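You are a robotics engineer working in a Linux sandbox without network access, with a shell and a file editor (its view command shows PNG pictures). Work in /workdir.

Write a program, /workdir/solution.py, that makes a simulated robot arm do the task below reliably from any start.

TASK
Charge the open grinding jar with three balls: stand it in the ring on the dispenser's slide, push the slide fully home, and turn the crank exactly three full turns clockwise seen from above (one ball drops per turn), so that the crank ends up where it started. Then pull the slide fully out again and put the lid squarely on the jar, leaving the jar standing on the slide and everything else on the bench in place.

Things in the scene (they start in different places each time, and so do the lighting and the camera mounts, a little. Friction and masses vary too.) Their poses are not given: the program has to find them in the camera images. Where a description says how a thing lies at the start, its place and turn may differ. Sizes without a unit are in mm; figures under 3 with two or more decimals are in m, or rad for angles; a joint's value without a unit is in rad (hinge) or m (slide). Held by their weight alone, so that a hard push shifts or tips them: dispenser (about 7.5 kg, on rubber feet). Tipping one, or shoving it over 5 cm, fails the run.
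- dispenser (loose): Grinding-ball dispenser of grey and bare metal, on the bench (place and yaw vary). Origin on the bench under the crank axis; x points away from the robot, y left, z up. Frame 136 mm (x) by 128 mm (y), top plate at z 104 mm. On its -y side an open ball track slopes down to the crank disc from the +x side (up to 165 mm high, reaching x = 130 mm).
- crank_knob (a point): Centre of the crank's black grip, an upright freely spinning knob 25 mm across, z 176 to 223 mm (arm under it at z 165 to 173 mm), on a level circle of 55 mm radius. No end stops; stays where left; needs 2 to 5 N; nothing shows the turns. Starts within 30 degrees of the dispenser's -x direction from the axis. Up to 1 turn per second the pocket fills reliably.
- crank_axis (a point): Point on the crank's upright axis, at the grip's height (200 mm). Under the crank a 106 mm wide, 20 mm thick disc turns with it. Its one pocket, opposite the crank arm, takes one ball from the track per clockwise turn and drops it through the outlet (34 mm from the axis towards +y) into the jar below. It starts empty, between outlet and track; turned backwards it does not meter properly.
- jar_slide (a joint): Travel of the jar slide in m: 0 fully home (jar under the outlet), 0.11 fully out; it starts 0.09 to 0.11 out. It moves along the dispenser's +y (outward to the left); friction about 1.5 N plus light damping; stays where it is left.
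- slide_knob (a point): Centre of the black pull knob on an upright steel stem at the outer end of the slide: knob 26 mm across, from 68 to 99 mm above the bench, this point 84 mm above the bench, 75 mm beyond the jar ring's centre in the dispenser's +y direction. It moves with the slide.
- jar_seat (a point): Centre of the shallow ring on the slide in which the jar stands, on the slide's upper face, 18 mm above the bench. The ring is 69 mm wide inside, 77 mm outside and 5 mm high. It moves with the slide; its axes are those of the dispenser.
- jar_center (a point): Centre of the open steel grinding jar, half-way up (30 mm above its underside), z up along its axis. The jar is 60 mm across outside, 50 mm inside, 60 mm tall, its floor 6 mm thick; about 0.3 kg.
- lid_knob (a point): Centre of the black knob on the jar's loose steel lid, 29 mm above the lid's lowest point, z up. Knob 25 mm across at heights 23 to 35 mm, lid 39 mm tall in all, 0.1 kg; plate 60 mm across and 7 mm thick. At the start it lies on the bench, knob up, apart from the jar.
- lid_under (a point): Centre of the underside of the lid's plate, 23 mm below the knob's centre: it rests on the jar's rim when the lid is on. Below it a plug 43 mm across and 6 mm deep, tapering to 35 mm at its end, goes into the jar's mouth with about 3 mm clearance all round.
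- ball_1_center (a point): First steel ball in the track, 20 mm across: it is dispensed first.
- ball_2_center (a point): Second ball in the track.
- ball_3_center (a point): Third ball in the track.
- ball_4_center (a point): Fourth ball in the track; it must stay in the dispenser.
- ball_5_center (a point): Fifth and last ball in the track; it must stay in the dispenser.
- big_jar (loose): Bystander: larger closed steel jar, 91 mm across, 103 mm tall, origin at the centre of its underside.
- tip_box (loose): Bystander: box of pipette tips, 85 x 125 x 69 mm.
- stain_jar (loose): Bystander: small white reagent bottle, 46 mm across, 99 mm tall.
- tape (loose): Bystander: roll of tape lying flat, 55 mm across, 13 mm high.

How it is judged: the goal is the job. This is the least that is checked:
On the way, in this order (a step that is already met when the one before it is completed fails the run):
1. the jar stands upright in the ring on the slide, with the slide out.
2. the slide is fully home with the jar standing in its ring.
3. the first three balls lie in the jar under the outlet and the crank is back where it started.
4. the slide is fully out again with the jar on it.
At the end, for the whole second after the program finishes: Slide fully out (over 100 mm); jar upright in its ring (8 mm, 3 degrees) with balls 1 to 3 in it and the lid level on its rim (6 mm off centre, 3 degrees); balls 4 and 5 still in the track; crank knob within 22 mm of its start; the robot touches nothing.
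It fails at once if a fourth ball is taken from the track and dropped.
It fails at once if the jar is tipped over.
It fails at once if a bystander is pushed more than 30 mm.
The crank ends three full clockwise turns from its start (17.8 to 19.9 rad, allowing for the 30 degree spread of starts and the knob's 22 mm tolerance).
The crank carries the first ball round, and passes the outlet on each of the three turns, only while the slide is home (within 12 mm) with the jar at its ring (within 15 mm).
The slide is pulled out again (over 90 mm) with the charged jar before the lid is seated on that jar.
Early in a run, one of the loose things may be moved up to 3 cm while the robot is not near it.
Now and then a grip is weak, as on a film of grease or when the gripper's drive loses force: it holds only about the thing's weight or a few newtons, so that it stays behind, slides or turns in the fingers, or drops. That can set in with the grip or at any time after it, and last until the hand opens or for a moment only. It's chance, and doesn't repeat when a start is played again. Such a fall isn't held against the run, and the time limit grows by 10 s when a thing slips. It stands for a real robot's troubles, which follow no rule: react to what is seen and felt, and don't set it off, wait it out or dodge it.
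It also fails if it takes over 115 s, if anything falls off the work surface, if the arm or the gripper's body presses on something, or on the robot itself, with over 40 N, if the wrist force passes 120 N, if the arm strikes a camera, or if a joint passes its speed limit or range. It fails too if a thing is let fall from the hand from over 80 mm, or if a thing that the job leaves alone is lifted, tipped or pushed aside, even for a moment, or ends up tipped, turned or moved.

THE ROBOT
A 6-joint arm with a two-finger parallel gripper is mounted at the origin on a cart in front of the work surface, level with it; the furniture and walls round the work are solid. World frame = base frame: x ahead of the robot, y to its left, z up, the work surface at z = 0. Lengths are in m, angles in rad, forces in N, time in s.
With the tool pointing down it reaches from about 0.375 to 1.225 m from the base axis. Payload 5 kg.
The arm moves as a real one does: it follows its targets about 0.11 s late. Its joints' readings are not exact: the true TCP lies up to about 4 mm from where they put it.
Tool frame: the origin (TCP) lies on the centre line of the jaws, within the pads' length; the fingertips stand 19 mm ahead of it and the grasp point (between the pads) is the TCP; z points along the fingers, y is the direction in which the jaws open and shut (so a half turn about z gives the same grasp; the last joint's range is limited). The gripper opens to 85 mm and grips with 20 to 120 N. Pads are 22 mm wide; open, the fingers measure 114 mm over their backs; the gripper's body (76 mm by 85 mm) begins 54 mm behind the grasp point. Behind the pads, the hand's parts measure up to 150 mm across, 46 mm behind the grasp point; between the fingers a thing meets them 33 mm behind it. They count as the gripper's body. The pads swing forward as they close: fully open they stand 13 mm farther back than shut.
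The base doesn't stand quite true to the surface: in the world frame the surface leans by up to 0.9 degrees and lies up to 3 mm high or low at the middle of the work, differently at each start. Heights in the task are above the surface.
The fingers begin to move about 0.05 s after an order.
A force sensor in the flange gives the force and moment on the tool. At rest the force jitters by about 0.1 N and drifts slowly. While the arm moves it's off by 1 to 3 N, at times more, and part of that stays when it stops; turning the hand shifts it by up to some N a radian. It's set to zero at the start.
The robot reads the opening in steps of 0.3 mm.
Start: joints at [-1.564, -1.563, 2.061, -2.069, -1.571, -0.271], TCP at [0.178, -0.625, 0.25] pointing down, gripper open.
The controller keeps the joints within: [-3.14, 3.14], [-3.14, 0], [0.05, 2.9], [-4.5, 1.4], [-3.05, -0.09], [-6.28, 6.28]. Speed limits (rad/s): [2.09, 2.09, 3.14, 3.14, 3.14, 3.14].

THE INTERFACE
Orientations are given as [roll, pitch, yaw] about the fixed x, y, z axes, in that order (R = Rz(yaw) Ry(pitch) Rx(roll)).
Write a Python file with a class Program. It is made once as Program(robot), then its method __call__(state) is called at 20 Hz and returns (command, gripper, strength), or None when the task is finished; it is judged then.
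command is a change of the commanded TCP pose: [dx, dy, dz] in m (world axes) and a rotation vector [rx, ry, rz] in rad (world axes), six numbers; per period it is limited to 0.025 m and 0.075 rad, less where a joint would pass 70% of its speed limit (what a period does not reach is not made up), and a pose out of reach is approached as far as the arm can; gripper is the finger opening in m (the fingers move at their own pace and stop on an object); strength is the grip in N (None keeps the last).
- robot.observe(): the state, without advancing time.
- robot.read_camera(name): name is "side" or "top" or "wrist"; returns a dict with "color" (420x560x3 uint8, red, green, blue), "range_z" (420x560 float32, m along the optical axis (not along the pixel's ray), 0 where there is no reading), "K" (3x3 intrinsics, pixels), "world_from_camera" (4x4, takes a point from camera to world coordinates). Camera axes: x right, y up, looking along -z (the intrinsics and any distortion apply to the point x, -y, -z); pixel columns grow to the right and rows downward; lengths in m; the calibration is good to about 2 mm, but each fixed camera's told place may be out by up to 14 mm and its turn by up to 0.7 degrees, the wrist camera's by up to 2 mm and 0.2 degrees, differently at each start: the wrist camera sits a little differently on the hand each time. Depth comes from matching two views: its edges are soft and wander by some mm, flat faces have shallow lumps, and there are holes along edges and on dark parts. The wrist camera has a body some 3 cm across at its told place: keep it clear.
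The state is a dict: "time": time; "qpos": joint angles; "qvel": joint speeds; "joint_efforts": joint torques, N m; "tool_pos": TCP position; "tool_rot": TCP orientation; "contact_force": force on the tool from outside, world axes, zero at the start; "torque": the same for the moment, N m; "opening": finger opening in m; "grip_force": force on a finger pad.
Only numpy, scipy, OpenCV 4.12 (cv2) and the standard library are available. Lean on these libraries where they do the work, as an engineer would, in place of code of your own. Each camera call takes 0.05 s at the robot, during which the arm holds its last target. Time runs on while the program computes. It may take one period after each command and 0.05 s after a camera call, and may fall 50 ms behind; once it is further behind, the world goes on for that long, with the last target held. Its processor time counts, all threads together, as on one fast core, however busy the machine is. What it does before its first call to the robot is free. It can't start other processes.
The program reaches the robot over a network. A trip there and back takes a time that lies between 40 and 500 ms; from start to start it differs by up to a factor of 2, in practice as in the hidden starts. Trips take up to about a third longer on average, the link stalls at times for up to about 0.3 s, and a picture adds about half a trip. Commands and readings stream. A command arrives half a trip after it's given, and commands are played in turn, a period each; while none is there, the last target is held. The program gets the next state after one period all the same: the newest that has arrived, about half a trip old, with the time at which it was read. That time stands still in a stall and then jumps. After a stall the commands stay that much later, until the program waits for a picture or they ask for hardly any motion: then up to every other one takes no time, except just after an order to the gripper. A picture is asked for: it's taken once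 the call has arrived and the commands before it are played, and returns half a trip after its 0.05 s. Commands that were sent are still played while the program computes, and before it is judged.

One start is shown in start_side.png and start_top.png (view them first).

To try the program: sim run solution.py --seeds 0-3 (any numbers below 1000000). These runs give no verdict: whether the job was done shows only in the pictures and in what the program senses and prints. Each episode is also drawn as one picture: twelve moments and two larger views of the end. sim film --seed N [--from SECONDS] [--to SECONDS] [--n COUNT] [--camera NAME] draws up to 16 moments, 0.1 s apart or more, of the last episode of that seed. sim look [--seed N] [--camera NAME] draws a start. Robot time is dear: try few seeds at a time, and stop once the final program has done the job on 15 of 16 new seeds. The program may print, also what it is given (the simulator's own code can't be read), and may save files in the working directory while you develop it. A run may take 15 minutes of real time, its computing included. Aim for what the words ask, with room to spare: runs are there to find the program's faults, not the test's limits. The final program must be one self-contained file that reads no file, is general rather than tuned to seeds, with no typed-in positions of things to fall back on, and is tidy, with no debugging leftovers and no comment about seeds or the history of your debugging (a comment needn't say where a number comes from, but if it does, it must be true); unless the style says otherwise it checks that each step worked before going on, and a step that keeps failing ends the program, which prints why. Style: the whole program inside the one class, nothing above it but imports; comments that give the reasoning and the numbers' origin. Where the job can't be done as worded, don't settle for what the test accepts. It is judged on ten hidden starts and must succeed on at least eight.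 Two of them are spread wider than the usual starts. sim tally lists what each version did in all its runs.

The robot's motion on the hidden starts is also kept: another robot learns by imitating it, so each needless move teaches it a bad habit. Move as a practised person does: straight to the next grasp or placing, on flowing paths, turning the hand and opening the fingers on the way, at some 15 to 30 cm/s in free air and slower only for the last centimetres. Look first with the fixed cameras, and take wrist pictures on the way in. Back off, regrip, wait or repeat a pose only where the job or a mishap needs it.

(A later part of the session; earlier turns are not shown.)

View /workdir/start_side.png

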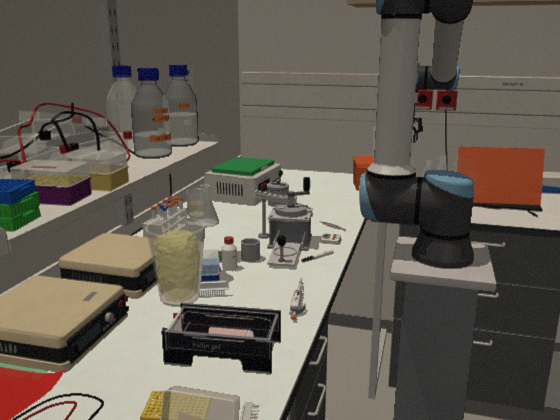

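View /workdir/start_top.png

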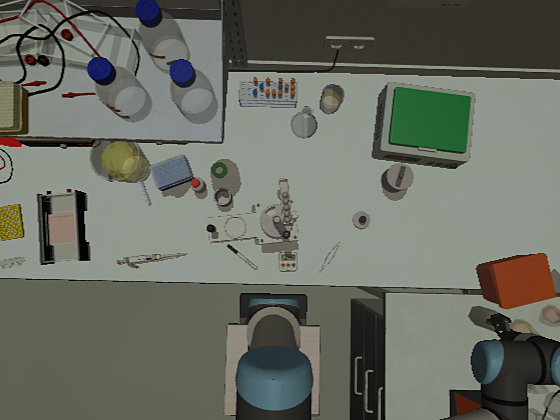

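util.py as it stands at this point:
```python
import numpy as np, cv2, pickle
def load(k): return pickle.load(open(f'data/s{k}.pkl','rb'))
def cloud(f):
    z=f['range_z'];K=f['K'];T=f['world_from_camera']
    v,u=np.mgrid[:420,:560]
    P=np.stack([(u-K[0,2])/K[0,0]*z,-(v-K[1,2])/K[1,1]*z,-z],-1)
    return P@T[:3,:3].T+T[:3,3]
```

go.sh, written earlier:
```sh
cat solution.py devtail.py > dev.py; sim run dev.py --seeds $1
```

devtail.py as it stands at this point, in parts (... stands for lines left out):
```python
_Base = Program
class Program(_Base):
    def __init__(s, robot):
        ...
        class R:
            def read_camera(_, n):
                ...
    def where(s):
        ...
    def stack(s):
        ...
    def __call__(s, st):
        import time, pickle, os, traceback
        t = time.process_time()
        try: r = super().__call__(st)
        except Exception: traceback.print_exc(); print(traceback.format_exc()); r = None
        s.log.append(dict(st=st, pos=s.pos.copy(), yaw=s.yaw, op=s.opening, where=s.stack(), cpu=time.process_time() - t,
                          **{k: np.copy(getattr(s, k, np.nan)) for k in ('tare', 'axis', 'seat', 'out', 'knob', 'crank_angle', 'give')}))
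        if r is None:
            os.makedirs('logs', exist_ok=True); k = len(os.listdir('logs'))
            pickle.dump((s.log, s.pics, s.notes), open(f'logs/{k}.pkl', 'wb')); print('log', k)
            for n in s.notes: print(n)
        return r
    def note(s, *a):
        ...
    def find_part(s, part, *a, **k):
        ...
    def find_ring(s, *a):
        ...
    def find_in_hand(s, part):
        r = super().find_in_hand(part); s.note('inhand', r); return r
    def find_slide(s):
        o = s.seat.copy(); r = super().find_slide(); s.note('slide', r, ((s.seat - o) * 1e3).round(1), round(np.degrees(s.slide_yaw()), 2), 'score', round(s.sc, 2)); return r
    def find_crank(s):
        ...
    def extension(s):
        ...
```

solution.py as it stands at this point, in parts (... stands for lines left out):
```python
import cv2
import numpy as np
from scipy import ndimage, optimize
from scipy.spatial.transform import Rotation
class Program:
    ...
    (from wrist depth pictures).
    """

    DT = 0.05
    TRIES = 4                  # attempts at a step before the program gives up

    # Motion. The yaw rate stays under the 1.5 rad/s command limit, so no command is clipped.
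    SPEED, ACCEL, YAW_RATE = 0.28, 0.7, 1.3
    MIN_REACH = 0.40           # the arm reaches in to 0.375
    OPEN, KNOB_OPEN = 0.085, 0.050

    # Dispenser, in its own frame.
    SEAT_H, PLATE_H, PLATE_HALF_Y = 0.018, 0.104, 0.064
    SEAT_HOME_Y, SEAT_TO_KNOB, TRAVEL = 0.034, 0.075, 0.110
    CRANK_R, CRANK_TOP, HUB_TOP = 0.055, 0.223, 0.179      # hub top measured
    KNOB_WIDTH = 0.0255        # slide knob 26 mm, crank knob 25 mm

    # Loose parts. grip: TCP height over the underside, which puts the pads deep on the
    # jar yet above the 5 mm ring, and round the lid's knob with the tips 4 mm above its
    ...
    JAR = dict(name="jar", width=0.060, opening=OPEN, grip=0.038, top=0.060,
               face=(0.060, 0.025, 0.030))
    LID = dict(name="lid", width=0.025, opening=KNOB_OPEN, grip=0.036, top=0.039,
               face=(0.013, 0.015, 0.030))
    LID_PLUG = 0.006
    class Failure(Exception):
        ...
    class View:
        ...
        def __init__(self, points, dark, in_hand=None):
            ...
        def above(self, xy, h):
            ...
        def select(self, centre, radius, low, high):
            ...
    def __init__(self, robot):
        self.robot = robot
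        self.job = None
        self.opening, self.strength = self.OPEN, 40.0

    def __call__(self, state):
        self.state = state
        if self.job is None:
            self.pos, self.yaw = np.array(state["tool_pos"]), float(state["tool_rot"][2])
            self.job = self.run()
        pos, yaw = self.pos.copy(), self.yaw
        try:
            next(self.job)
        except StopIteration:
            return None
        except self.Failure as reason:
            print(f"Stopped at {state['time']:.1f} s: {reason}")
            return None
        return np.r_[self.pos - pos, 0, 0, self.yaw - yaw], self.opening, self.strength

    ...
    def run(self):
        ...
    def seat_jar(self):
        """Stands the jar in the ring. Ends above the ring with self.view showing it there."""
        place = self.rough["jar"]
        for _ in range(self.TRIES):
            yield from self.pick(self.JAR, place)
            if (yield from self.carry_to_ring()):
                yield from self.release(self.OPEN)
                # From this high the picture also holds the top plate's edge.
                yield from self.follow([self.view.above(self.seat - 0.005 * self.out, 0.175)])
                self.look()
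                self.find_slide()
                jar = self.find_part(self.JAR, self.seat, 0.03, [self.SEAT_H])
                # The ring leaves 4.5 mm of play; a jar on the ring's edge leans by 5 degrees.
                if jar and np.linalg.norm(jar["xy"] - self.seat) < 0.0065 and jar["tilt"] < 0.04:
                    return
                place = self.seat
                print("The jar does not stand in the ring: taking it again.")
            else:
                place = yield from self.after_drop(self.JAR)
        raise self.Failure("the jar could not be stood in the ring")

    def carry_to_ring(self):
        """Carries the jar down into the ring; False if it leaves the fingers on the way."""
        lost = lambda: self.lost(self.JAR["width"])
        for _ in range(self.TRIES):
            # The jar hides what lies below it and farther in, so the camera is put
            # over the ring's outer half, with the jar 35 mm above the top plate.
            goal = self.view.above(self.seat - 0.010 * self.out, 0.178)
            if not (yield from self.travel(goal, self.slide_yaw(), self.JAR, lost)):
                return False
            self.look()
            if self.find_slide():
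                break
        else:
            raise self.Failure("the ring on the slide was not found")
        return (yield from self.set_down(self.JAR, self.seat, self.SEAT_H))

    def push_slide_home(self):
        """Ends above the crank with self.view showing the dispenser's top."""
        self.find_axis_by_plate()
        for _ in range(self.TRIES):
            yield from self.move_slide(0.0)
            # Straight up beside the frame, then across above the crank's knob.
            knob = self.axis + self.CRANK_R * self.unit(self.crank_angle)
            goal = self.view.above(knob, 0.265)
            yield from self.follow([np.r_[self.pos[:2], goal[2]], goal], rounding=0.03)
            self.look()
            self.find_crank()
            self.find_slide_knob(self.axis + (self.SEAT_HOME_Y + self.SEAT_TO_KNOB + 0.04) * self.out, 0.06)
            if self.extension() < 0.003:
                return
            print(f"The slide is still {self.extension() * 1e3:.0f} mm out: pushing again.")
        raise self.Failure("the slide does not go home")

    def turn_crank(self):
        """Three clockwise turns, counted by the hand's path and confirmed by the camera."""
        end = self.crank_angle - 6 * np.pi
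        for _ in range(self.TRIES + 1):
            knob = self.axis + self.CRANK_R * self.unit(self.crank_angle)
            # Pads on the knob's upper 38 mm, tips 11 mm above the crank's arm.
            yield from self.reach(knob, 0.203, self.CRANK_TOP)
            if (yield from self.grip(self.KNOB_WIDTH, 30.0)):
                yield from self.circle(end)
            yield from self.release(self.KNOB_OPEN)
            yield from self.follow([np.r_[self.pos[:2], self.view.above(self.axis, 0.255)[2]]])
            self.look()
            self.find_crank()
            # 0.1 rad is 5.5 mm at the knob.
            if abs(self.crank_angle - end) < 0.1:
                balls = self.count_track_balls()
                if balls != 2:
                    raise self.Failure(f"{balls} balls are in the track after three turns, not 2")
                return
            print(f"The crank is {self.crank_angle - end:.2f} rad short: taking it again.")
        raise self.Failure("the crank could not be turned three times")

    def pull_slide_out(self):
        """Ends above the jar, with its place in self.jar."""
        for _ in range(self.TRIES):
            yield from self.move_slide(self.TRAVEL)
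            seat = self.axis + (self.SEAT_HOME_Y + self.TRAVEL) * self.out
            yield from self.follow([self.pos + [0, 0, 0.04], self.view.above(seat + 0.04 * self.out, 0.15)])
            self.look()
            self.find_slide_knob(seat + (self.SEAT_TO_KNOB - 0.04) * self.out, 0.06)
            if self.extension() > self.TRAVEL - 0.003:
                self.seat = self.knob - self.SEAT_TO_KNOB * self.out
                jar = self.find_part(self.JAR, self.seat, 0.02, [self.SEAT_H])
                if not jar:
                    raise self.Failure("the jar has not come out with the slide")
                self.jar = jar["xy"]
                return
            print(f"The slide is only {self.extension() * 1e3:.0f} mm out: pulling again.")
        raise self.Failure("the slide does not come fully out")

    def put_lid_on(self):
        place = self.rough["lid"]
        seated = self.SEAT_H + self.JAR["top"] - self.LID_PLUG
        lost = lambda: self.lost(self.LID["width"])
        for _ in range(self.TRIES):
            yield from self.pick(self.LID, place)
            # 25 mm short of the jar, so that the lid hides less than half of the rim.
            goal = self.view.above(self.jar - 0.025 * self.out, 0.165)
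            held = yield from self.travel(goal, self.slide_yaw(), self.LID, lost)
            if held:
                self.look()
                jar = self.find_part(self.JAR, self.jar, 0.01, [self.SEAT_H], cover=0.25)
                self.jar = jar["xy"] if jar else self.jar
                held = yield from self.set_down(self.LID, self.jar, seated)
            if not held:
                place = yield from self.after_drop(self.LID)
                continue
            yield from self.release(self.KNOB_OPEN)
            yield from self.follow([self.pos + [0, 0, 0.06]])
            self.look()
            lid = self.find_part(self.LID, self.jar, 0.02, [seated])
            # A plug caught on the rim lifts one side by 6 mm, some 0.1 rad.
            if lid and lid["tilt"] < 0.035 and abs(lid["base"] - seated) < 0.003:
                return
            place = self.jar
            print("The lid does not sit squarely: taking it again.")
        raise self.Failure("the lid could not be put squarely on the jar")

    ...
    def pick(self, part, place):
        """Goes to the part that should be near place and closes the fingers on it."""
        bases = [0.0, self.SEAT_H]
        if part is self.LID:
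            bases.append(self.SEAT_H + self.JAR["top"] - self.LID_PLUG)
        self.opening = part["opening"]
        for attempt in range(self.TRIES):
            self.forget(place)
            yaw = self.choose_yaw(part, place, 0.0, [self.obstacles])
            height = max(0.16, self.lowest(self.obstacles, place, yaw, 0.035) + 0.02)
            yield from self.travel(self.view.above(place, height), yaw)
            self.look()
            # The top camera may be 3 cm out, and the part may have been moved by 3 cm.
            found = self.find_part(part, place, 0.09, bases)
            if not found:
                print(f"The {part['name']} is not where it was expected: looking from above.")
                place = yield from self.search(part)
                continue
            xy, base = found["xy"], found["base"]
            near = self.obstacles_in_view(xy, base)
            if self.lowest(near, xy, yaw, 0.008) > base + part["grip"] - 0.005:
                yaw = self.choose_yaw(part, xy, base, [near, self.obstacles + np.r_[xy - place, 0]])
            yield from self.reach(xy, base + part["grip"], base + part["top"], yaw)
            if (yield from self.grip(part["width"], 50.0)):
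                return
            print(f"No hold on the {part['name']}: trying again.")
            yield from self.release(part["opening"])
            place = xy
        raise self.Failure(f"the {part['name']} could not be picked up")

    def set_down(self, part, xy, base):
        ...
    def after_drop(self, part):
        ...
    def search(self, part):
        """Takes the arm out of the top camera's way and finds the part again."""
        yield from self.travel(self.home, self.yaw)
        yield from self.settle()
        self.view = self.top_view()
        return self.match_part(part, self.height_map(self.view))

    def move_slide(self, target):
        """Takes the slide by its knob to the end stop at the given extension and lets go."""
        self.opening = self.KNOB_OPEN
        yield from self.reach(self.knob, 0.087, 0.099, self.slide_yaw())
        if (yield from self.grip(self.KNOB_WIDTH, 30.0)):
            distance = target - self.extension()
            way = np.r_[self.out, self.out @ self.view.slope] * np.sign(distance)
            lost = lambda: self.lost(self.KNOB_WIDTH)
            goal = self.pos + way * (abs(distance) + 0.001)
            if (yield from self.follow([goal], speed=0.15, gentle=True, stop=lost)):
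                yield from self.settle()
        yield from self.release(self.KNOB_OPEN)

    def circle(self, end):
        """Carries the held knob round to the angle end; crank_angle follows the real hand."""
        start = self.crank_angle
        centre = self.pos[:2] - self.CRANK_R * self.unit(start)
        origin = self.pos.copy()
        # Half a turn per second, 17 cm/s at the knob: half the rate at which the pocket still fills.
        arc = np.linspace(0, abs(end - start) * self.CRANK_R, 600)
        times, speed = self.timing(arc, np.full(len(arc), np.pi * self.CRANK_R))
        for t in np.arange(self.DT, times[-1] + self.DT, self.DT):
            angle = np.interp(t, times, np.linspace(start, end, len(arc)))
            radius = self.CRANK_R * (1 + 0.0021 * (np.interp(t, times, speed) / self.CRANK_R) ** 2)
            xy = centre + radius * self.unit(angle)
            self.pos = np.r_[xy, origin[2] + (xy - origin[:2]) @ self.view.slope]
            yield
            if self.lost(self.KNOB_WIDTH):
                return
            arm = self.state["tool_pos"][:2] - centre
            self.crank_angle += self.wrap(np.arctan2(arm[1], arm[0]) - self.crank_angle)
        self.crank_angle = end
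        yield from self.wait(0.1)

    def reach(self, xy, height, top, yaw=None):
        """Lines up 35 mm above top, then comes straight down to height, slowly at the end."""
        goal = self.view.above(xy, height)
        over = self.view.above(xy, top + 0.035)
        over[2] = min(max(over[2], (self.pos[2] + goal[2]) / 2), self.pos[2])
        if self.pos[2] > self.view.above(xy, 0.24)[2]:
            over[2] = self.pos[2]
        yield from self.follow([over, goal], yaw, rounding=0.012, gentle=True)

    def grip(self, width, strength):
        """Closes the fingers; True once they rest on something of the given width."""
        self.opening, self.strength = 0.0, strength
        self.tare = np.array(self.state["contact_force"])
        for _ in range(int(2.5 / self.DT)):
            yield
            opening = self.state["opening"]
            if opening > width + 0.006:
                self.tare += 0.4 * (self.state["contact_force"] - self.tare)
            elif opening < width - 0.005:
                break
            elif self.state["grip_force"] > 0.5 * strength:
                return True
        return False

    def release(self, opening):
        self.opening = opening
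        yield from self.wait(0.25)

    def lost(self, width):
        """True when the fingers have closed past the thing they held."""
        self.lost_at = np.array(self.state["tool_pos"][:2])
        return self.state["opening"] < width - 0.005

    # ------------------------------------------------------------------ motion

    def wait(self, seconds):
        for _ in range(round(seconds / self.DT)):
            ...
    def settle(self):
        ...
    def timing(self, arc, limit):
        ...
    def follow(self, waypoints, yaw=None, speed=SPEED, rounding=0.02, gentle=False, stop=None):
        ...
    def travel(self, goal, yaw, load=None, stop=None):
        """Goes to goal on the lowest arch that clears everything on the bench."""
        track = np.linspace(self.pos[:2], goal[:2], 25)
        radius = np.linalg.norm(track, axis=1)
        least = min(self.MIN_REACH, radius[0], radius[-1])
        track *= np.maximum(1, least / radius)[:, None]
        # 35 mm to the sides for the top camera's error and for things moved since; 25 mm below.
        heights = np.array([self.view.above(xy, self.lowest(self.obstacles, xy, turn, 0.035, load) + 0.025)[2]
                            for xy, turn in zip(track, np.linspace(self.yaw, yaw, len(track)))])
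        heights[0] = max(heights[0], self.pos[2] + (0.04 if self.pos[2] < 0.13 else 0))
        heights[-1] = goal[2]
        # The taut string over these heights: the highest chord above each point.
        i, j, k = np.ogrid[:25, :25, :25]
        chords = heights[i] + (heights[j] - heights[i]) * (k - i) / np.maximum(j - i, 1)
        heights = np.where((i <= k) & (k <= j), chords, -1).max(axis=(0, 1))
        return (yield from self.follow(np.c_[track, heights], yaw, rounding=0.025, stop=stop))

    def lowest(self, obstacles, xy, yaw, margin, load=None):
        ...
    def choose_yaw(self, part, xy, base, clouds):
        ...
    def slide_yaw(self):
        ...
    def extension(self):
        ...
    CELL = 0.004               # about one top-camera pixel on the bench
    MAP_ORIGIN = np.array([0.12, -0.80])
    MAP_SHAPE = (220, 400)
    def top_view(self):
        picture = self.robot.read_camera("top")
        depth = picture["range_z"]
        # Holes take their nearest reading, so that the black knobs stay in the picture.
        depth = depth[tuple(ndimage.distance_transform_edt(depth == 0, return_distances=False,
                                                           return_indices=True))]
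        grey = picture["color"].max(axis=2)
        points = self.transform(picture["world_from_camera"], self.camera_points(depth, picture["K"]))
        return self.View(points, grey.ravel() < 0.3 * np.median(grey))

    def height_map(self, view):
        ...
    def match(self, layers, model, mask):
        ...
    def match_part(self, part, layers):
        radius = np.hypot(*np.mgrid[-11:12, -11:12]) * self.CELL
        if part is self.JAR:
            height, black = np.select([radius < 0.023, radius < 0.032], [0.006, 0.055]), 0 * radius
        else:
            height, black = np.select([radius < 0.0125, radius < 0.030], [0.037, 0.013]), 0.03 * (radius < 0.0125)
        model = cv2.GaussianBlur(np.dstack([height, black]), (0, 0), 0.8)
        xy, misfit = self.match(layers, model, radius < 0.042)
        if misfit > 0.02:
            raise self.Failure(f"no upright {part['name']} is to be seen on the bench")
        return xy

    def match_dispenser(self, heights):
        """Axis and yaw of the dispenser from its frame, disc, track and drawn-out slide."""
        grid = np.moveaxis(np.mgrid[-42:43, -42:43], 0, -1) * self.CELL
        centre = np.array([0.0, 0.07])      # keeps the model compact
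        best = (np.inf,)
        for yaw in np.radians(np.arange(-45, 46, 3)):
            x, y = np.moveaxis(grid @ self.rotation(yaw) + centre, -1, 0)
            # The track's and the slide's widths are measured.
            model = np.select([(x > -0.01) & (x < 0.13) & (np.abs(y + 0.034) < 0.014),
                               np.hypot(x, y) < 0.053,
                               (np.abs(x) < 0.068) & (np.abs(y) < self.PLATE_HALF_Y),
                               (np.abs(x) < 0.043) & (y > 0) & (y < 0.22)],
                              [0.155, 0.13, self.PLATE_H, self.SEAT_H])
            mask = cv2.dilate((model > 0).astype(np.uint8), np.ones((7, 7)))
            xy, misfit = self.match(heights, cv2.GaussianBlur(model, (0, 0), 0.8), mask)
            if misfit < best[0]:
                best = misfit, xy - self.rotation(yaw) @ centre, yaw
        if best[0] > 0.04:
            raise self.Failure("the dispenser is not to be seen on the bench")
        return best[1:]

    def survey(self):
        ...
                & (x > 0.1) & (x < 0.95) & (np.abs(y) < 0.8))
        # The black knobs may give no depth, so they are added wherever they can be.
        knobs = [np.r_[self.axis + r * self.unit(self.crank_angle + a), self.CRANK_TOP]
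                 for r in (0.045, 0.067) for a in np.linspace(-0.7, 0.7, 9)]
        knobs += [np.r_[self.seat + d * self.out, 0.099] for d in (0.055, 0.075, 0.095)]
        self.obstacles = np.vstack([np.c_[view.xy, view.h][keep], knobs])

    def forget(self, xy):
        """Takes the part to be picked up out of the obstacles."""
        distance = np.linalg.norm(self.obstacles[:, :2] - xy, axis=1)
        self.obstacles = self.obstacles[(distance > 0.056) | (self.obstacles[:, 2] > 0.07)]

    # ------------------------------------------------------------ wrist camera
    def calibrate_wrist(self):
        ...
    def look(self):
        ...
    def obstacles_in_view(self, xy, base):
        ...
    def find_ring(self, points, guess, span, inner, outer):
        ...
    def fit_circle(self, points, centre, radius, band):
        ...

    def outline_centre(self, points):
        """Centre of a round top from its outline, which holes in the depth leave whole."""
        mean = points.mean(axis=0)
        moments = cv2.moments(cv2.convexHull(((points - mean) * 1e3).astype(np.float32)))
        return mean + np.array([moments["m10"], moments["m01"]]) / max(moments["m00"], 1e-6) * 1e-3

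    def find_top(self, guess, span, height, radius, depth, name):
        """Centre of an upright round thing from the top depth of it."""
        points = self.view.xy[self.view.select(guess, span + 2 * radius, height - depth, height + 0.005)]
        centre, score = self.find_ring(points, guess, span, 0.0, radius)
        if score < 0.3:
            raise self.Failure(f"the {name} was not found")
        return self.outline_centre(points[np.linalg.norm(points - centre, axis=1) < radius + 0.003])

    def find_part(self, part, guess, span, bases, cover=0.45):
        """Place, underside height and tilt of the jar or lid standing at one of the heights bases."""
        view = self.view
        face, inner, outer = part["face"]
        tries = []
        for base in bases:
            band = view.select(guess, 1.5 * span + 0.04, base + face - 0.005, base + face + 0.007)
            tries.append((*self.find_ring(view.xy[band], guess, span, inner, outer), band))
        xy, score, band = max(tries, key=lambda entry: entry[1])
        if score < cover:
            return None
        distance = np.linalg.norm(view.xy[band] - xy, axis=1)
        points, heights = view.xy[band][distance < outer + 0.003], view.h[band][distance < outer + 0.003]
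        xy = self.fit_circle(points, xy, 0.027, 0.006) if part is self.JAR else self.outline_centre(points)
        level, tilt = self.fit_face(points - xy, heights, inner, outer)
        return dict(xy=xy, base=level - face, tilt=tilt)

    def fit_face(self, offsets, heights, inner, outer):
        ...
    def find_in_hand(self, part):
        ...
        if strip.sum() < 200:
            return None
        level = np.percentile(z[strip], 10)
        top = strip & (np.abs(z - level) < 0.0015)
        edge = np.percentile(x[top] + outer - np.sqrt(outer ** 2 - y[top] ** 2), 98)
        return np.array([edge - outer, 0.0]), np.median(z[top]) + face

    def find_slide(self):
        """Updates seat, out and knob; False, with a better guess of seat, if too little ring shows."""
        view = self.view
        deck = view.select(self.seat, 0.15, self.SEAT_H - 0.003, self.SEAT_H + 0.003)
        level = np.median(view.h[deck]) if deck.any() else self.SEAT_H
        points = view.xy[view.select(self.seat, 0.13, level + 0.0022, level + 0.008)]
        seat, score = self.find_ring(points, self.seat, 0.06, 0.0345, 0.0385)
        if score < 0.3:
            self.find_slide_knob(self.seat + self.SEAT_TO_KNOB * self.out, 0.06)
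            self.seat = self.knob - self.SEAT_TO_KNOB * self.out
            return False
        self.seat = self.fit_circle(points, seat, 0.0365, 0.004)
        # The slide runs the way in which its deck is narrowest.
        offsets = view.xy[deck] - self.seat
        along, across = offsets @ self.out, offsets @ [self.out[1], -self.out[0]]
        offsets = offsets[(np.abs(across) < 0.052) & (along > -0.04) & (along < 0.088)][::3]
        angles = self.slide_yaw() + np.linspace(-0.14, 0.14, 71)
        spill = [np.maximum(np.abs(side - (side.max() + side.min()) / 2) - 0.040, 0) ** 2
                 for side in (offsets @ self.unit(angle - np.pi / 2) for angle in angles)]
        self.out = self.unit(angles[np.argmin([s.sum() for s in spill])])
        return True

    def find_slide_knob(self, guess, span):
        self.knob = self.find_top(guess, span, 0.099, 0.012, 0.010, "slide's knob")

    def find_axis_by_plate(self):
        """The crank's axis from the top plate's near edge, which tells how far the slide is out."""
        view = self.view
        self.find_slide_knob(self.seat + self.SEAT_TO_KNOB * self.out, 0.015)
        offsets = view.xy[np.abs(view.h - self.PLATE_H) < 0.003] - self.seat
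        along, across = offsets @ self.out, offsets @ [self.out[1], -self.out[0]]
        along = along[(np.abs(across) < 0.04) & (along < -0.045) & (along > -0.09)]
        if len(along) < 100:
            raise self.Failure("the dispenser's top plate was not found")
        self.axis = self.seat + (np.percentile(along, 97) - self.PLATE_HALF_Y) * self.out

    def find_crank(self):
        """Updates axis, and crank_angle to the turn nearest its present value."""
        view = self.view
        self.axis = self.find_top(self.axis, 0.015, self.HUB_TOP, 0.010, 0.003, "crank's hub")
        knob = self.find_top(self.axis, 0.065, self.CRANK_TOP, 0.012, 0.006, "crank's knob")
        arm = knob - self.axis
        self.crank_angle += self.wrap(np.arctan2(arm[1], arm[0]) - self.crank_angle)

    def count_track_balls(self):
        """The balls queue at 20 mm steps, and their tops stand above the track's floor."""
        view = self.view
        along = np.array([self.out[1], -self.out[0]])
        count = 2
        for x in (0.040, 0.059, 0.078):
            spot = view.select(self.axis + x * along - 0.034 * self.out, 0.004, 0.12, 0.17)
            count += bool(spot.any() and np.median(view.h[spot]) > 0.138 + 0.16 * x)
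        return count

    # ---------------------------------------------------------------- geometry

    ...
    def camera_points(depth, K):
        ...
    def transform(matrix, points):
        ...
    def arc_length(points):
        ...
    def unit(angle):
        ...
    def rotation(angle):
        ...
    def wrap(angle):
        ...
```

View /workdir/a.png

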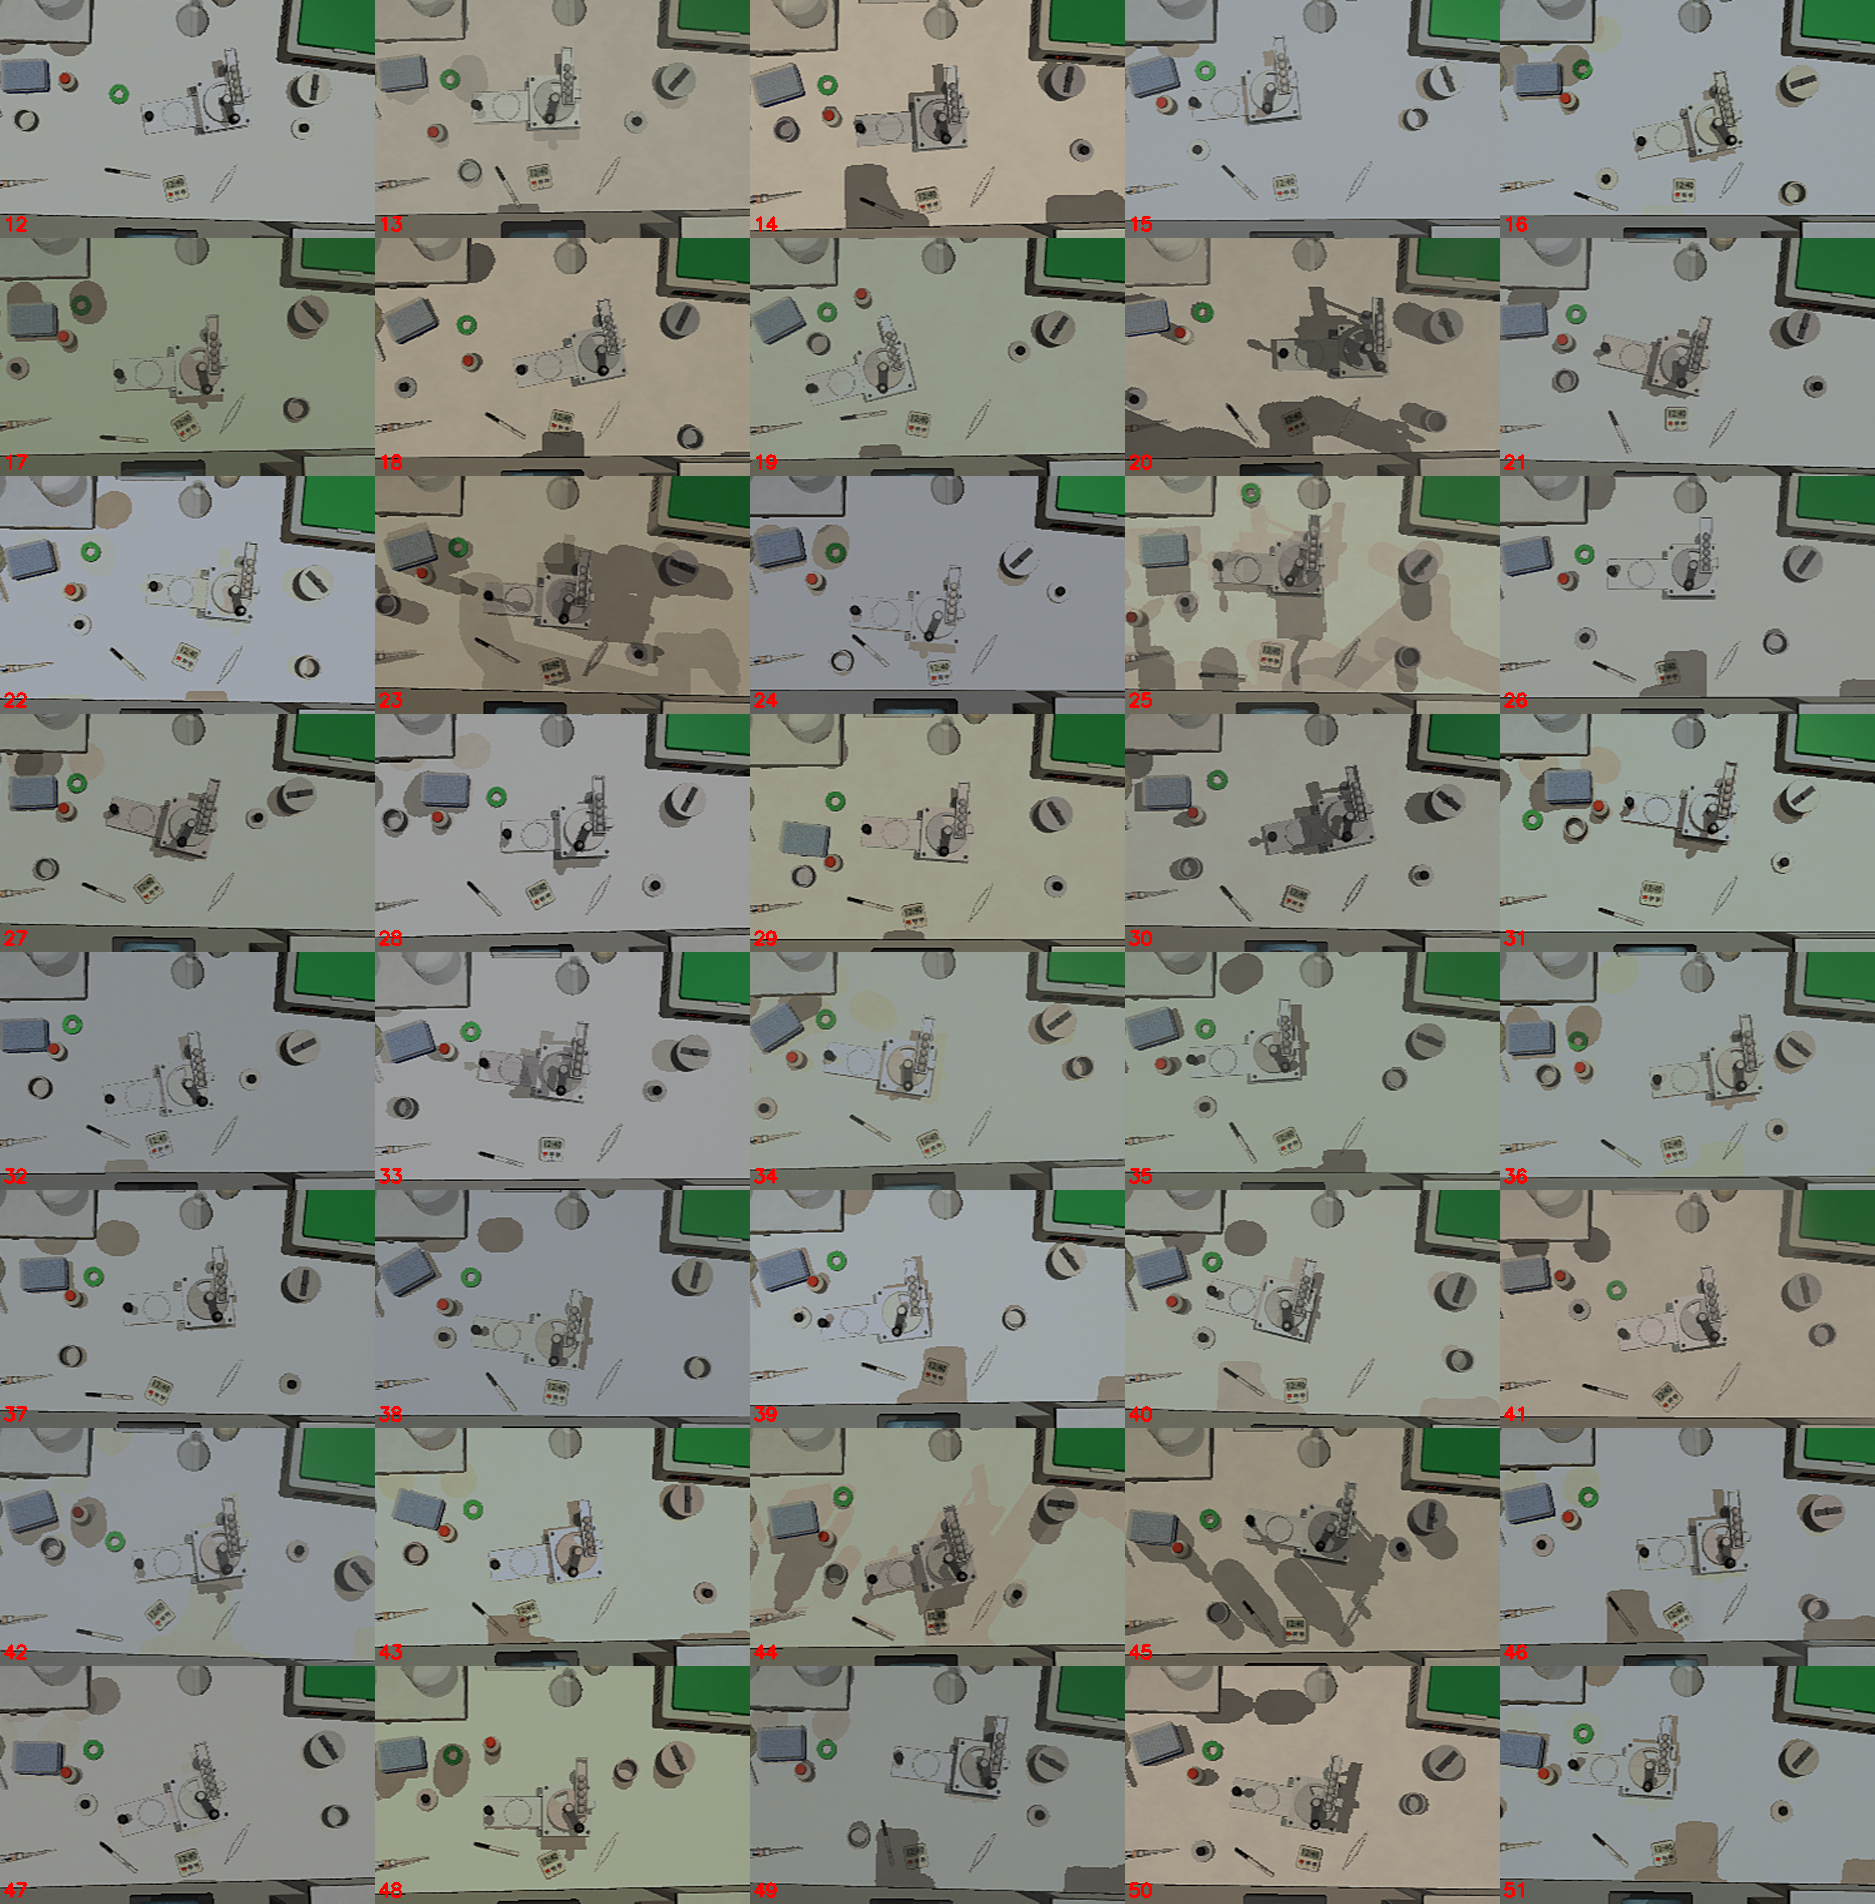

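```bash
cd /workdir; cat > v6.py <<'E'
from util import *
from solution import Program
from scipy.spatial.transform import Rotation as Rot
log,pics,notes=pickle.load(open('logs/0.pkl','rb'))
class R:
    def read_camera(s,n): return s.f
r=R();p=Program(r);p.state=log[0]['st'];W=[(i,f) for n,i,w,f in pics if n=='wrist']
r.f=W[0][1];p.calibrate_wrist()
for k in (4,6):
    i,r.f=W[k];p.look();c=log[i+1]['knob'];v=p.view
    d=np.linalg.norm(v.xy-c,axis=1);out=(v.xy-c)@log[i]['out']
    print([(h,round(float(np.median(d[m]))*1e3,1)) for h in range(66,101,2) if (m:=(d<.017)&(abs(v.h-h*1e-3)<.001)).sum()>5])
zs=[]
for k in range(12):
    d=load(k);f=d['wrist'];st=d['st']
    Rm=Rot.from_euler('xyz',st['tool_rot']).as_matrix()
    x,y,z=((cloud(f)[f['range_z']>0]-st['tool_pos'])@Rm).T
    m=(z<.0)&(z>-.022)&(abs(x)<.007)&(abs(abs(y)-.0425)<.006)
    mid=(np.median(y[m&(y>0)])+np.median(y[m&(y<0)]))/2
    m=(z<-.026)&(z>-.038)&(abs(x-.004)<.004)&(abs(abs(y-mid)-.0455)<.0012)
    zs.append(np.median(z[m]));print(k,m.sum(),np.percentile(z[m],[25,50,75]).round(4))
print(np.mean(zs),np.std(zs))
i,f=W[6];cv2.imwrite('a.png',cv2.resize(load(1)['side']['color'][225:265,270:310,::-1],None,fx=12,fy=12,interpolation=cv2.INTER_CUBIC))
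E
python3 v6.py
```

```text
[(70, 11.2), (72, 11.5), (74, 13.1), (76, 13.2), (78, 14.7), (80, 12.1), (82, 12.5), (84, 12.1), (86, 12.2), (88, 12.1), (90, 12.1), (92, 11.9), (94, 11.4), (96, 10.4), (98, 8.0), (100, 6.1)]
[(66, 12.1), (72, 11.5), (74, 12.1), (76, 12.3), (78, 12.3), (80, 12.5), (82, 12.5), (84, 12.7), (86, 12.7), (88, 12.6), (90, 12.4), (92, 12.1), (94, 11.4), (96, 10.5), (98, 7.9), (100, 5.7)]
0 100 [-0.0319 -0.0316 -0.0311]
1 112 [-0.0316 -0.0312 -0.0306]
2 184 [-0.0307 -0.0302 -0.0298]
3 74 [-0.0318 -0.0314 -0.0309]
4 37 [-0.0297 -0.0294 -0.029 ]
5 9 [-0.03   -0.0297 -0.0293]
6 60 [-0.0327 -0.0322 -0.0318]
7 45 [-0.0321 -0.0315 -0.0309]
8 74 [-0.0319 -0.0314 -0.0309]
9 66 [-0.032  -0.0314 -0.0311]
10 108 [-0.0303 -0.0297 -0.0293]
11 136 [-0.0306 -0.0301 -0.0297]
-0.030829100510466168 0.000890706362275051
```

```bash
cd /workdir; cat > ed1.py <<'E'
s=open('solution.py').read()
def rep(a,b,n=1):
    global s
    assert s.count(a)==n,(a,s.count(a))
    s=s.replace(a,b)
def between(a,b,new):
    global s
    i=s.index(a);j=s.index(b,i);s=s[:i]+new+s[j:]
rep('''    OPEN, KNOB_OPEN = 0.085, 0.050
''','''    OPEN, KNOB_OPEN = 0.085, 0.050
    # Ten times the jar's weight, yet light enough that a jammed part slips before anything is hurt.
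    GRIP = 30.0
''')
rep("self.opening, self.strength = self.OPEN, 40.0","self.opening = self.OPEN")
rep("self.opening, self.strength\n\n    # ---","self.opening, self.GRIP\n\n    # ---")
rep("self.grip(self.KNOB_WIDTH, 30.0)","self.grip(self.KNOB_WIDTH)",2)
rep('self.grip(part["width"], 50.0)','self.grip(part["width"])')
between("    def push_slide_home","    def turn_crank",'''    def push_slide_home(self):
        """Ends above the crank with self.view showing the dispenser's top."""
        self.find_slide_travel()
        outer = self.knob
        for _ in range(self.TRIES):
            yield from self.move_slide(0.0)
            # From a little outside the axis the picture holds both the crank and the slide's knob.
            yield from self.look_at_crank(self.slide_yaw() + np.pi / 2, 0.005)
            self.find_slide_knob(self.axis + (self.SEAT_HOME_Y + self.SEAT_TO_KNOB + 0.04) * self.out, 0.07)
            if self.extension() < 0.003:
                # Axis to drawn-out knob is the longest baseline for the slide's direction.
                self.out = (outer - self.axis) / np.linalg.norm(outer - self.axis)
                return
            print(f"The slide is still {self.extension() * 1e3:.0f} mm out: pushing again.")
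        raise self.Failure("the slide does not go home")

''')
rep('''            yield from self.follow([np.r_[self.pos[:2], self.view.above(self.axis, 0.255)[2]]])
            self.look()
            self.find_crank()
''','''            inward = self.CRANK_R * self.unit(self.crank_angle) @ self.out
            yield from self.look_at_crank(self.crank_angle, min(inward, 0.0) - 0.008)
''')
between("    def pull_slide_out","    def put_lid_on",'''    def pull_slide_out(self):
        """Ends above the slide's knob, with the jar's place in self.jar."""
        for _ in range(self.TRIES):
            yield from self.move_slide(self.TRAVEL)
            seat = self.axis + (self.SEAT_HOME_Y + self.TRAVEL) * self.out
            yield from self.follow([self.pos + [0, 0, 0.04], self.view.above(seat + 0.06 * self.out, 0.17)])
            self.look()
            self.find_slide_knob(seat + (self.SEAT_TO_KNOB - 0.04) * self.out, 0.07)
            if self.extension() > self.TRAVEL - 0.003:
                self.seat = self.knob - self.SEAT_TO_KNOB * self.out
                jar = self.find_part(self.JAR, self.seat, 0.01, [self.SEAT_H], cover=0.25)
                if not jar:
                    raise self.Failure("the jar has not come out with the slide")
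                self.jar = jar["xy"]
                self.add_dispenser(jar_top=self.SEAT_H + self.JAR["top"])
                return
            print(f"The slide is only {self.extension() * 1e3:.0f} mm out: pulling again.")
        raise self.Failure("the slide does not come fully out")

''')
between("    def move_slide","    def reach",'''    def move_slide(self, target):
        """Takes the slide by its knob to the end stop at the given extension and lets go."""
        self.opening = self.KNOB_OPEN
        # The knob is straight-sided up to 92 mm (measured). The tips stay 5 mm above the
        # jar's rim, so that a hand that slips off the knob passes over the jar.
        yield from self.reach(self.knob, 0.102, 0.099, self.slide_yaw())
        if (yield from self.grip(self.KNOB_WIDTH)):
            distance = target - np.clip(self.extension(), 0, self.TRAVEL)
            way = np.r_[self.out, self.out @ self.view.slope] * np.sign(distance)
            # Half a millimetre beyond the stop presses the slide against it with some 10 N.
            goal = self.pos + way * (abs(distance) + 0.0005)
            yield from self.follow([goal], speed=0.15, gentle=True, stop=self.knob_lost)
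            yield from self.wait(self.LAG)
        yield from self.release(self.KNOB_OPEN)

    def circle(self, end):
        """Carries the held knob round to the angle end; crank_angle follows the real hand.

        The arm is stiff (about 12 N/mm sideways and 25 N/mm upwards, measured) and some 22 N
        at the knob would rock the dispenser. Forces arrive too late to react to one by one,
        but they repeat each turn, so the circle's radius, centre, height and tilt give way
        to them slowly.
        """
        start, origin = self.crank_angle, self.pos.copy()
        centre = origin[:2] - self.CRANK_R * self.unit(start)
        stiffness = np.array([12e3, 25e3])
        give = np.zeros((2, 3))        # radial and upward shift: constant, cosine and sine part
        # Half a turn per second, 17 cm/s at the knob: half the rate at which the pocket still fills.
        arc = np.linspace(0, abs(end - start) * self.CRANK_R, 600)
        times, speed = self.timing(arc, np.full(len(arc), np.pi * self.CRANK_R))
        for t in np.arange(self.DT, times[-1] + self.DT, self.DT):
            way = self.unit(np.interp(t, times, np.linspace(start, end, len(arc))))
            outward, upward = give @ np.r_[1, way]
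            # The lagging arm runs inside a commanded circle, by 1.6 % at 2.8 rad/s (measured).
            rate = np.interp(t, times, speed) / self.CRANK_R
            xy = centre + (self.CRANK_R * (1 + 0.002 * rate ** 2) + outward) * way
            self.pos = np.r_[xy, origin[2] + (xy - origin[:2]) @ self.view.slope + upward]
            read_at = self.state["time"]
            yield
            if self.knob_lost():
                return
            if self.state["time"] > read_at:
                arm = self.state["tool_pos"][:2] - centre
                self.crank_angle += self.wrap(np.arctan2(arm[1], arm[0]) - self.crank_angle)
                way, force = self.unit(self.crank_angle), self.state["contact_force"] - self.tare
                error = np.array([force[:2] @ way, force[2]]) / stiffness
                give = (give + 0.4 * self.DT * np.outer(error, np.r_[1, 2 * way])).clip(-0.003, 0.003)
        self.crank_angle = end
        yield from self.wait(self.LAG)

    def look_at_crank(self, angle, outward):
        """Rises above the crank's knob, expected at angle, and finds the crank from there.

        outward is the hand's place along the slide. Both keep the fingers out of the way
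        of the knob, the hub and the track.
        """
        ahead = self.unit(self.slide_yaw() - np.pi / 2)
        xy = self.axis + 0.8 * self.CRANK_R * (self.unit(angle) @ ahead) * ahead + outward * self.out
        goal = self.view.above(xy, 0.268)
        # Straight up first, beside the frame or off the knob, and only then across.
        rounding = 0.03 if goal[2] - self.pos[2] > 0.1 else 0.008
        yield from self.follow([np.r_[self.pos[:2], goal[2] - 0.008], goal], rounding=rounding)
        self.look()
        self.find_crank()

''')
rep("    SPEED, ACCEL, YAW_RATE = 0.28, 0.7, 1.3\n","    SPEED, ACCEL, YAW_RATE = 0.28, 0.7, 1.3\n    LAG = 0.1                  # the arm follows its targets about this late\n")
between("    def grip(","    def release",'''    def grip(self, width):
        """Closes the fingers; True once they press on something of the given width."""
        self.opening = 0.0
        # Turning the hand shifts the force reading, so it is zeroed while the fingers are still free.
        self.tare = np.array(self.state["contact_force"])
        touched = np.inf
        for _ in range(int(2.5 / self.DT)):
            yield
            opening, now = self.state["opening"], self.state["time"]
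            if opening > width + 0.006:
                self.tare += 0.4 * (self.state["contact_force"] - self.tare)
                continue
            touched = min(touched, now)
            if opening < width - 0.005 or now > touched + 0.4:
                break
            if self.state["grip_force"] > 0.5 * self.GRIP:
                return True
        return False

''')
rep('''        return self.state["opening"] < width - 0.005
''','''        return self.state["opening"] < width - 0.005

    def knob_lost(self):
        """True when a knob has left the fingers, or they no longer press on it."""
        return self.lost(self.KNOB_WIDTH) or self.state["grip_force"] < 0.15 * self.GRIP
''')
rep('''        heights[0] = max(heights[0], self.pos[2] + (0.04 if self.pos[2] < 0.13 else 0))
''','''        # From a grasp the way starts straight up, until the fingers would be clear of a
        # part that stays behind; moving sideways sooner could pull it over.
        heights[0] = max(heights[0], self.pos[2] + (0.07 if self.pos[2] < 0.13 else 0))
''')
rep("yaw, rounding=0.025, stop=stop","yaw, rounding=0.022, stop=stop")
rep("[0.006, 0.055]","[0.006, 0.048]")
between("    def match_dispenser","    def forget",'''    def dispenser_shape(self, x, y):
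        """Height of track, disc, frame and drawn-out slide; the track's and slide's widths are measured."""
        return np.select([(x > -0.01) & (x < 0.13) & (np.abs(y + 0.034) < 0.014),
                          np.hypot(x, y) < 0.053,
                          (np.abs(x) < 0.068) & (np.abs(y) < self.PLATE_HALF_Y),
                          (np.abs(x) < 0.043) & (y > 0) & (y < 0.22)],
                         [0.16, 0.13, self.PLATE_H, self.SEAT_H])

    def match_dispenser(self, heights):
        """Axis and yaw of the dispenser."""
        grid = np.moveaxis(np.mgrid[-42:43, -42:43], 0, -1) * self.CELL
        centre = np.array([0.0, 0.07])      # keeps the model compact
        best = (np.inf,)
        for yaw in np.radians(np.arange(-45, 46, 3)):
            model = self.dispenser_shape(*np.moveaxis(grid @ self.rotation(yaw) + centre, -1, 0))
            mask = cv2.dilate((model > 0).astype(np.uint8), np.ones((7, 7)))
            xy, misfit = self.match(heights, cv2.GaussianBlur(model, (0, 0), 0.8), mask)
            if misfit < best[0]:
                best = misfit, xy - self.rotation(yaw) @ centre, yaw
        if best[0] > 0.045:
            raise self.Failure("the dispenser is not to be seen on the bench")
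        return best[1:]

    def survey(self):
        """Rough places of everything, and the obstacle points for planning the trips."""
        view = self.view = self.top_view()
        layers = self.height_map(view)
        self.axis, yaw = self.match_dispenser(np.ascontiguousarray(layers[..., 0]))
        self.out = self.unit(yaw + np.pi / 2)
        self.seat = self.axis + (self.SEAT_HOME_Y + 0.10) * self.out
        self.crank_angle = yaw + np.pi
        self.rough = {part["name"]: self.match_part(part, layers) for part in (self.JAR, self.LID)}
        # Left out: the robot's own base and parked arm, and the shelf, which is not flown over.
        x, y = view.xy.T
        keep = ((view.h > 0.01) & (view.h < np.where(x > 0.3, 0.25, 0.2)) & (np.hypot(x, y) > 0.32)
                & (x > 0.1) & (x < 0.95) & (np.abs(y) < 0.8))
        self.obstacles = np.c_[view.xy, view.h][keep]
        self.add_dispenser()

    def add_dispenser(self, jar_top=0.0):
        """Adds the dispenser at its best known pose to the obstacles.

        Its black knobs may give no depth, so they are put wherever they can be.
        """
        local = np.mgrid[-0.07:0.135:0.006, -0.066:0.24:0.006].reshape(2, -1).T
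        x, y = local.T
        heights = np.select([(np.abs(np.hypot(x, y) - self.CRANK_R) < 0.013) & (np.abs(y) < -0.85 * x),
                             np.hypot(x.clip(0), y) < 0.013,
                             (np.abs(x) < 0.013) & (y > 0.186) & (y < 0.232),
                             np.hypot(x, y - self.SEAT_HOME_Y - self.TRAVEL) < 0.034],
                            [self.CRANK_TOP, self.HUB_TOP, 0.099, jar_top])
        heights = np.maximum(heights, self.dispenser_shape(x, y))
        xy = self.axis + local @ self.rotation(self.slide_yaw() - np.pi / 2).T
        self.obstacles = np.vstack([self.obstacles, np.c_[xy, heights][heights > 0]])

''')
rep('''        return self.View(points, grey.ravel() < 0.3 * np.median(grey))
''','''        view = self.View(points, grey.ravel() < 0.3 * np.median(grey))
        # For placing the hand, z = 0 is nearer the true bench than this camera's idea of it.
        view.slope, view.level = np.zeros(2), 0.0
        return view
''')
between("    def find_slide(self)","    def find_slide_knob",'''    def find_seat(self):
        """Updates seat from the ring; False, with a guess from the slide's knob, if too little shows."""
        view = self.view
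        # The ring stands only 5 mm high, so it is measured from the deck round it.
        deck = view.select(self.seat, 0.12, self.SEAT_H - 0.003, self.SEAT_H + 0.003)
        level = np.median(view.h[deck]) if deck.any() else self.SEAT_H
        points = view.xy[view.select(self.seat, 0.15, level + 0.0022, level + 0.008)]
        seat, score = self.find_ring(points, self.seat, 0.07, 0.0345, 0.0385)
        if score < 0.3:
            self.find_slide_knob(self.seat + self.SEAT_TO_KNOB * self.out, 0.07)
            self.seat = self.knob - self.SEAT_TO_KNOB * self.out
            return False
        self.seat = self.fit_circle(points, seat, 0.0365, 0.004)
        return True

''')
rep("if self.find_slide():","if self.find_seat():")
rep("                self.find_slide()\n","                self.find_seat()\n")
between("    def find_slide_knob","    def count_track",'''    def find_slide_knob(self, guess, span):
        self.knob = self.find_top(guess, span, 0.099, 0.012, 0.010)
        if self.knob is None:
            raise self.Failure("the slide's knob was not found")

    def find_slide_travel(self):
        """The slide's direction from ring to knob, and the axis from the top plate's near edge."""
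        view = self.view
        self.find_slide_knob(self.seat + self.SEAT_TO_KNOB * self.out, 0.025)
        self.out = (self.knob - self.seat) / np.linalg.norm(self.knob - self.seat)
        offsets = view.xy[np.abs(view.h - self.PLATE_H) < 0.003] - self.seat
        along, across = offsets @ self.out, offsets @ [self.out[1], -self.out[0]]
        along = along[(np.abs(across) < 0.04) & (along < -0.045) & (along > -0.09)]
        if len(along) < 100:
            raise self.Failure("the dispenser's top plate was not found")
        self.axis = self.seat + (np.percentile(along, 97) - self.PLATE_HALF_Y) * self.out

    def find_crank(self):
        """Updates axis, and crank_angle to the turn nearest its present value."""
        # A hub that is partly hidden would give a worse axis than the one already known.
        hub = self.find_top(self.axis, 0.012, self.HUB_TOP, 0.010, 0.003, cover=0.65)
        self.axis = self.axis if hub is None else hub
        knob = self.find_top(self.axis, 0.065, self.CRANK_TOP, 0.012, 0.006)
        if knob is None:
            raise self.Failure("the crank's knob was not found")
        arm = knob - self.axis
        self.crank_angle += self.wrap(np.arctan2(arm[1], arm[0]) - self.crank_angle)

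''')
rep('''radius, depth, name):
        """Centre of an upright round thing from the top depth of it."""''','''radius, depth, cover=0.25):
        """Centre of an upright round thing from its topmost stretch, depth deep; None if not seen."""''')
rep('''        if score < 0.3:
            raise self.Failure(f"the {name} was not found")''','''        if score < cover:
            return None''')
open('solution.py','w').write(s)
s=open('devtail.py').read()
s=s.replace("def find_slide(s)","def find_seat(s)").replace("super().find_slide()","super().find_seat()")
s+='''    def find_top(s, *a, **k):
        r = super().find_top(*a, **k)
        if s.sc < .75: s.note('top', a[2], r is not None, 'score', round(s.sc, 2))
        return r
'''
s=s.replace("            for n in s.notes: print(n)","""            import itertools
            for w, g in itertools.groupby(s.log, key=lambda e: 'circle' if 'circle' in e['where'] else 'slide' if 'move_slide' in e['where'] and 'reach' not in e['where'] else ''):
                if w:
                    g = list(g); F = np.array([e['st']['contact_force'] - e['tare'] for e in g]); n = len(F) // 3
                    s.notes.append(f"{w} t={g[0]['st']['time']:.1f} " + ' | '.join(f"Fxy {np.hypot(*f[:, :2].T).max():.0f} Fz {abs(f[:, 2]).max():.0f}" for f in ([F[:n], F[n:2*n], F[2*n:]] if w == 'circle' and n else [F])))
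            print('; '.join(s.notes))""")
open('devtail.py','w').write(s)
E
python3 ed1.py; sh go.sh 5-5; sh go.sh 31-31; sh go.sh 27-28
```

```text
seed 5: ran (29.12 s, 0.4 s of it while the program computed)
  peaks (forces smoothed over 0.04 s; joint_speed as a share of its limit): {'wrist_N': 2.86, 'joint_speed': 0.38}
  printed:
    The jar is not where it was expected: looking from above.
    The jar is not where it was expected: looking from above.
    The jar is not where it was expected: looking from above.
    The jar is not where it was expected: looking from above.
    Stopped at 27.2 s: the jar could not be picked up
    log 1
    3.8 jar None score 0.01; 10.4 jar None score 0.01; 17.0 jar None score 0.01; 23.7 jar None score 0.02
seed 5 drawn, picture: /workdir/pics/film_15_5.png
1 run
seed 31: ran (30.27 s, 0.5 s of it while the program computed)
  peaks (forces smoothed over 0.04 s; joint_speed as a share of its limit): {'wrist_N': 2.86, 'joint_speed': 0.33}
  printed:
    The jar is not where it was expected: looking from above.
    The jar is not where it was expected: looking from above.
    The jar is not where it was expected: looking from above.
    The jar is not where it was expected: looking from above.
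    Stopped at 28.5 s: the jar could not be picked up
    log 2
    3.7 jar None score 0.01; 10.6 jar None score 0.01; 17.9 jar None score 0.02; 24.8 jar None score 0.01
seed 31 drawn, picture: /workdir/pics/film_16_31.png
1 run
seed 27: ran (40.42 s, 0.23 s of it while the program computed)
  peaks (forces smoothed over 0.04 s; joint_speed as a share of its limit): {'wrist_N': 21.02, 'joint_speed': 0.35}
  printed:
    Done at 38.5 s: three balls dispensed, slide out, lid on.
    log 4
    4.7 jar off [ 3.2 -5.7] base -0.4 tilt 0.005 score 0.95; 8.4 slide True [-15.9  12.3] 75.0 score 0.68; 8.4 inhand (array([-0.0007,  0.    ]), 0.038000512456353164); 11.0 slide True [-0.5 -0.4] 75.0 score 0.49; 11.0 jar off [-0.2  2. ] base 17.9 tilt 0.004 score 0.96; 12.9 ext 98.0; 15.7 crank [ 0.8 -0.2] 2.66 score 0.93; 15.7 ext 0.4; 24.7 crank [0.5 0.9] -16.158 score 0.89; 27.4 ext -0.6; 29.5 ext 108.8; 29.5 jar off [-0.7  2. ] base 17.4 tilt 0.004 score 0.94; 31.9 lid off [-9.7  8.3] base 0.0 tilt 0.003 score 0.97; 36.3 jar off [ 0.6 -0.6] base 18.0 tilt 0.008 score 0.68; 36.3 inhand (array([-0.0002,  0.    ]), 0.03591644737204487); 38.5 lid off [-0.4 -0.4] base 72.2 tilt 0.001 score 0.92; slide t=12.4 Fxy 4 Fz 8; circle t=17.4 Fxy 15 Fz 17 | Fxy 12 Fz 6 | Fxy 5 Fz 3; slide t=26.9 Fxy 7 Fz 7
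seed 28: ran (29.27 s, 0.43 s of it while the program computed)
  peaks (forces smoothed over 0.04 s; joint_speed as a share of its limit): {'wrist_N': 1.45, 'joint_speed': 0.34}
  printed:
    The jar is not where it was expected: looking from above.
    The jar is not where it was expected: looking from above.
    The jar is not where it was expected: looking from above.
    The jar is not where it was expected: looking from above.
    Stopped at 27.4 s: the jar could not be picked up
    log 3
    3.5 jar None score 0.08; 10.3 jar None score 0.05; 17.1 jar None score 0.02; 23.8 jar None score 0.02
seed 27 drawn, picture: /workdir/pics/film_18_27.png
seed 28 drawn, picture: /workdir/pics/film_18_28.png
2 run
```

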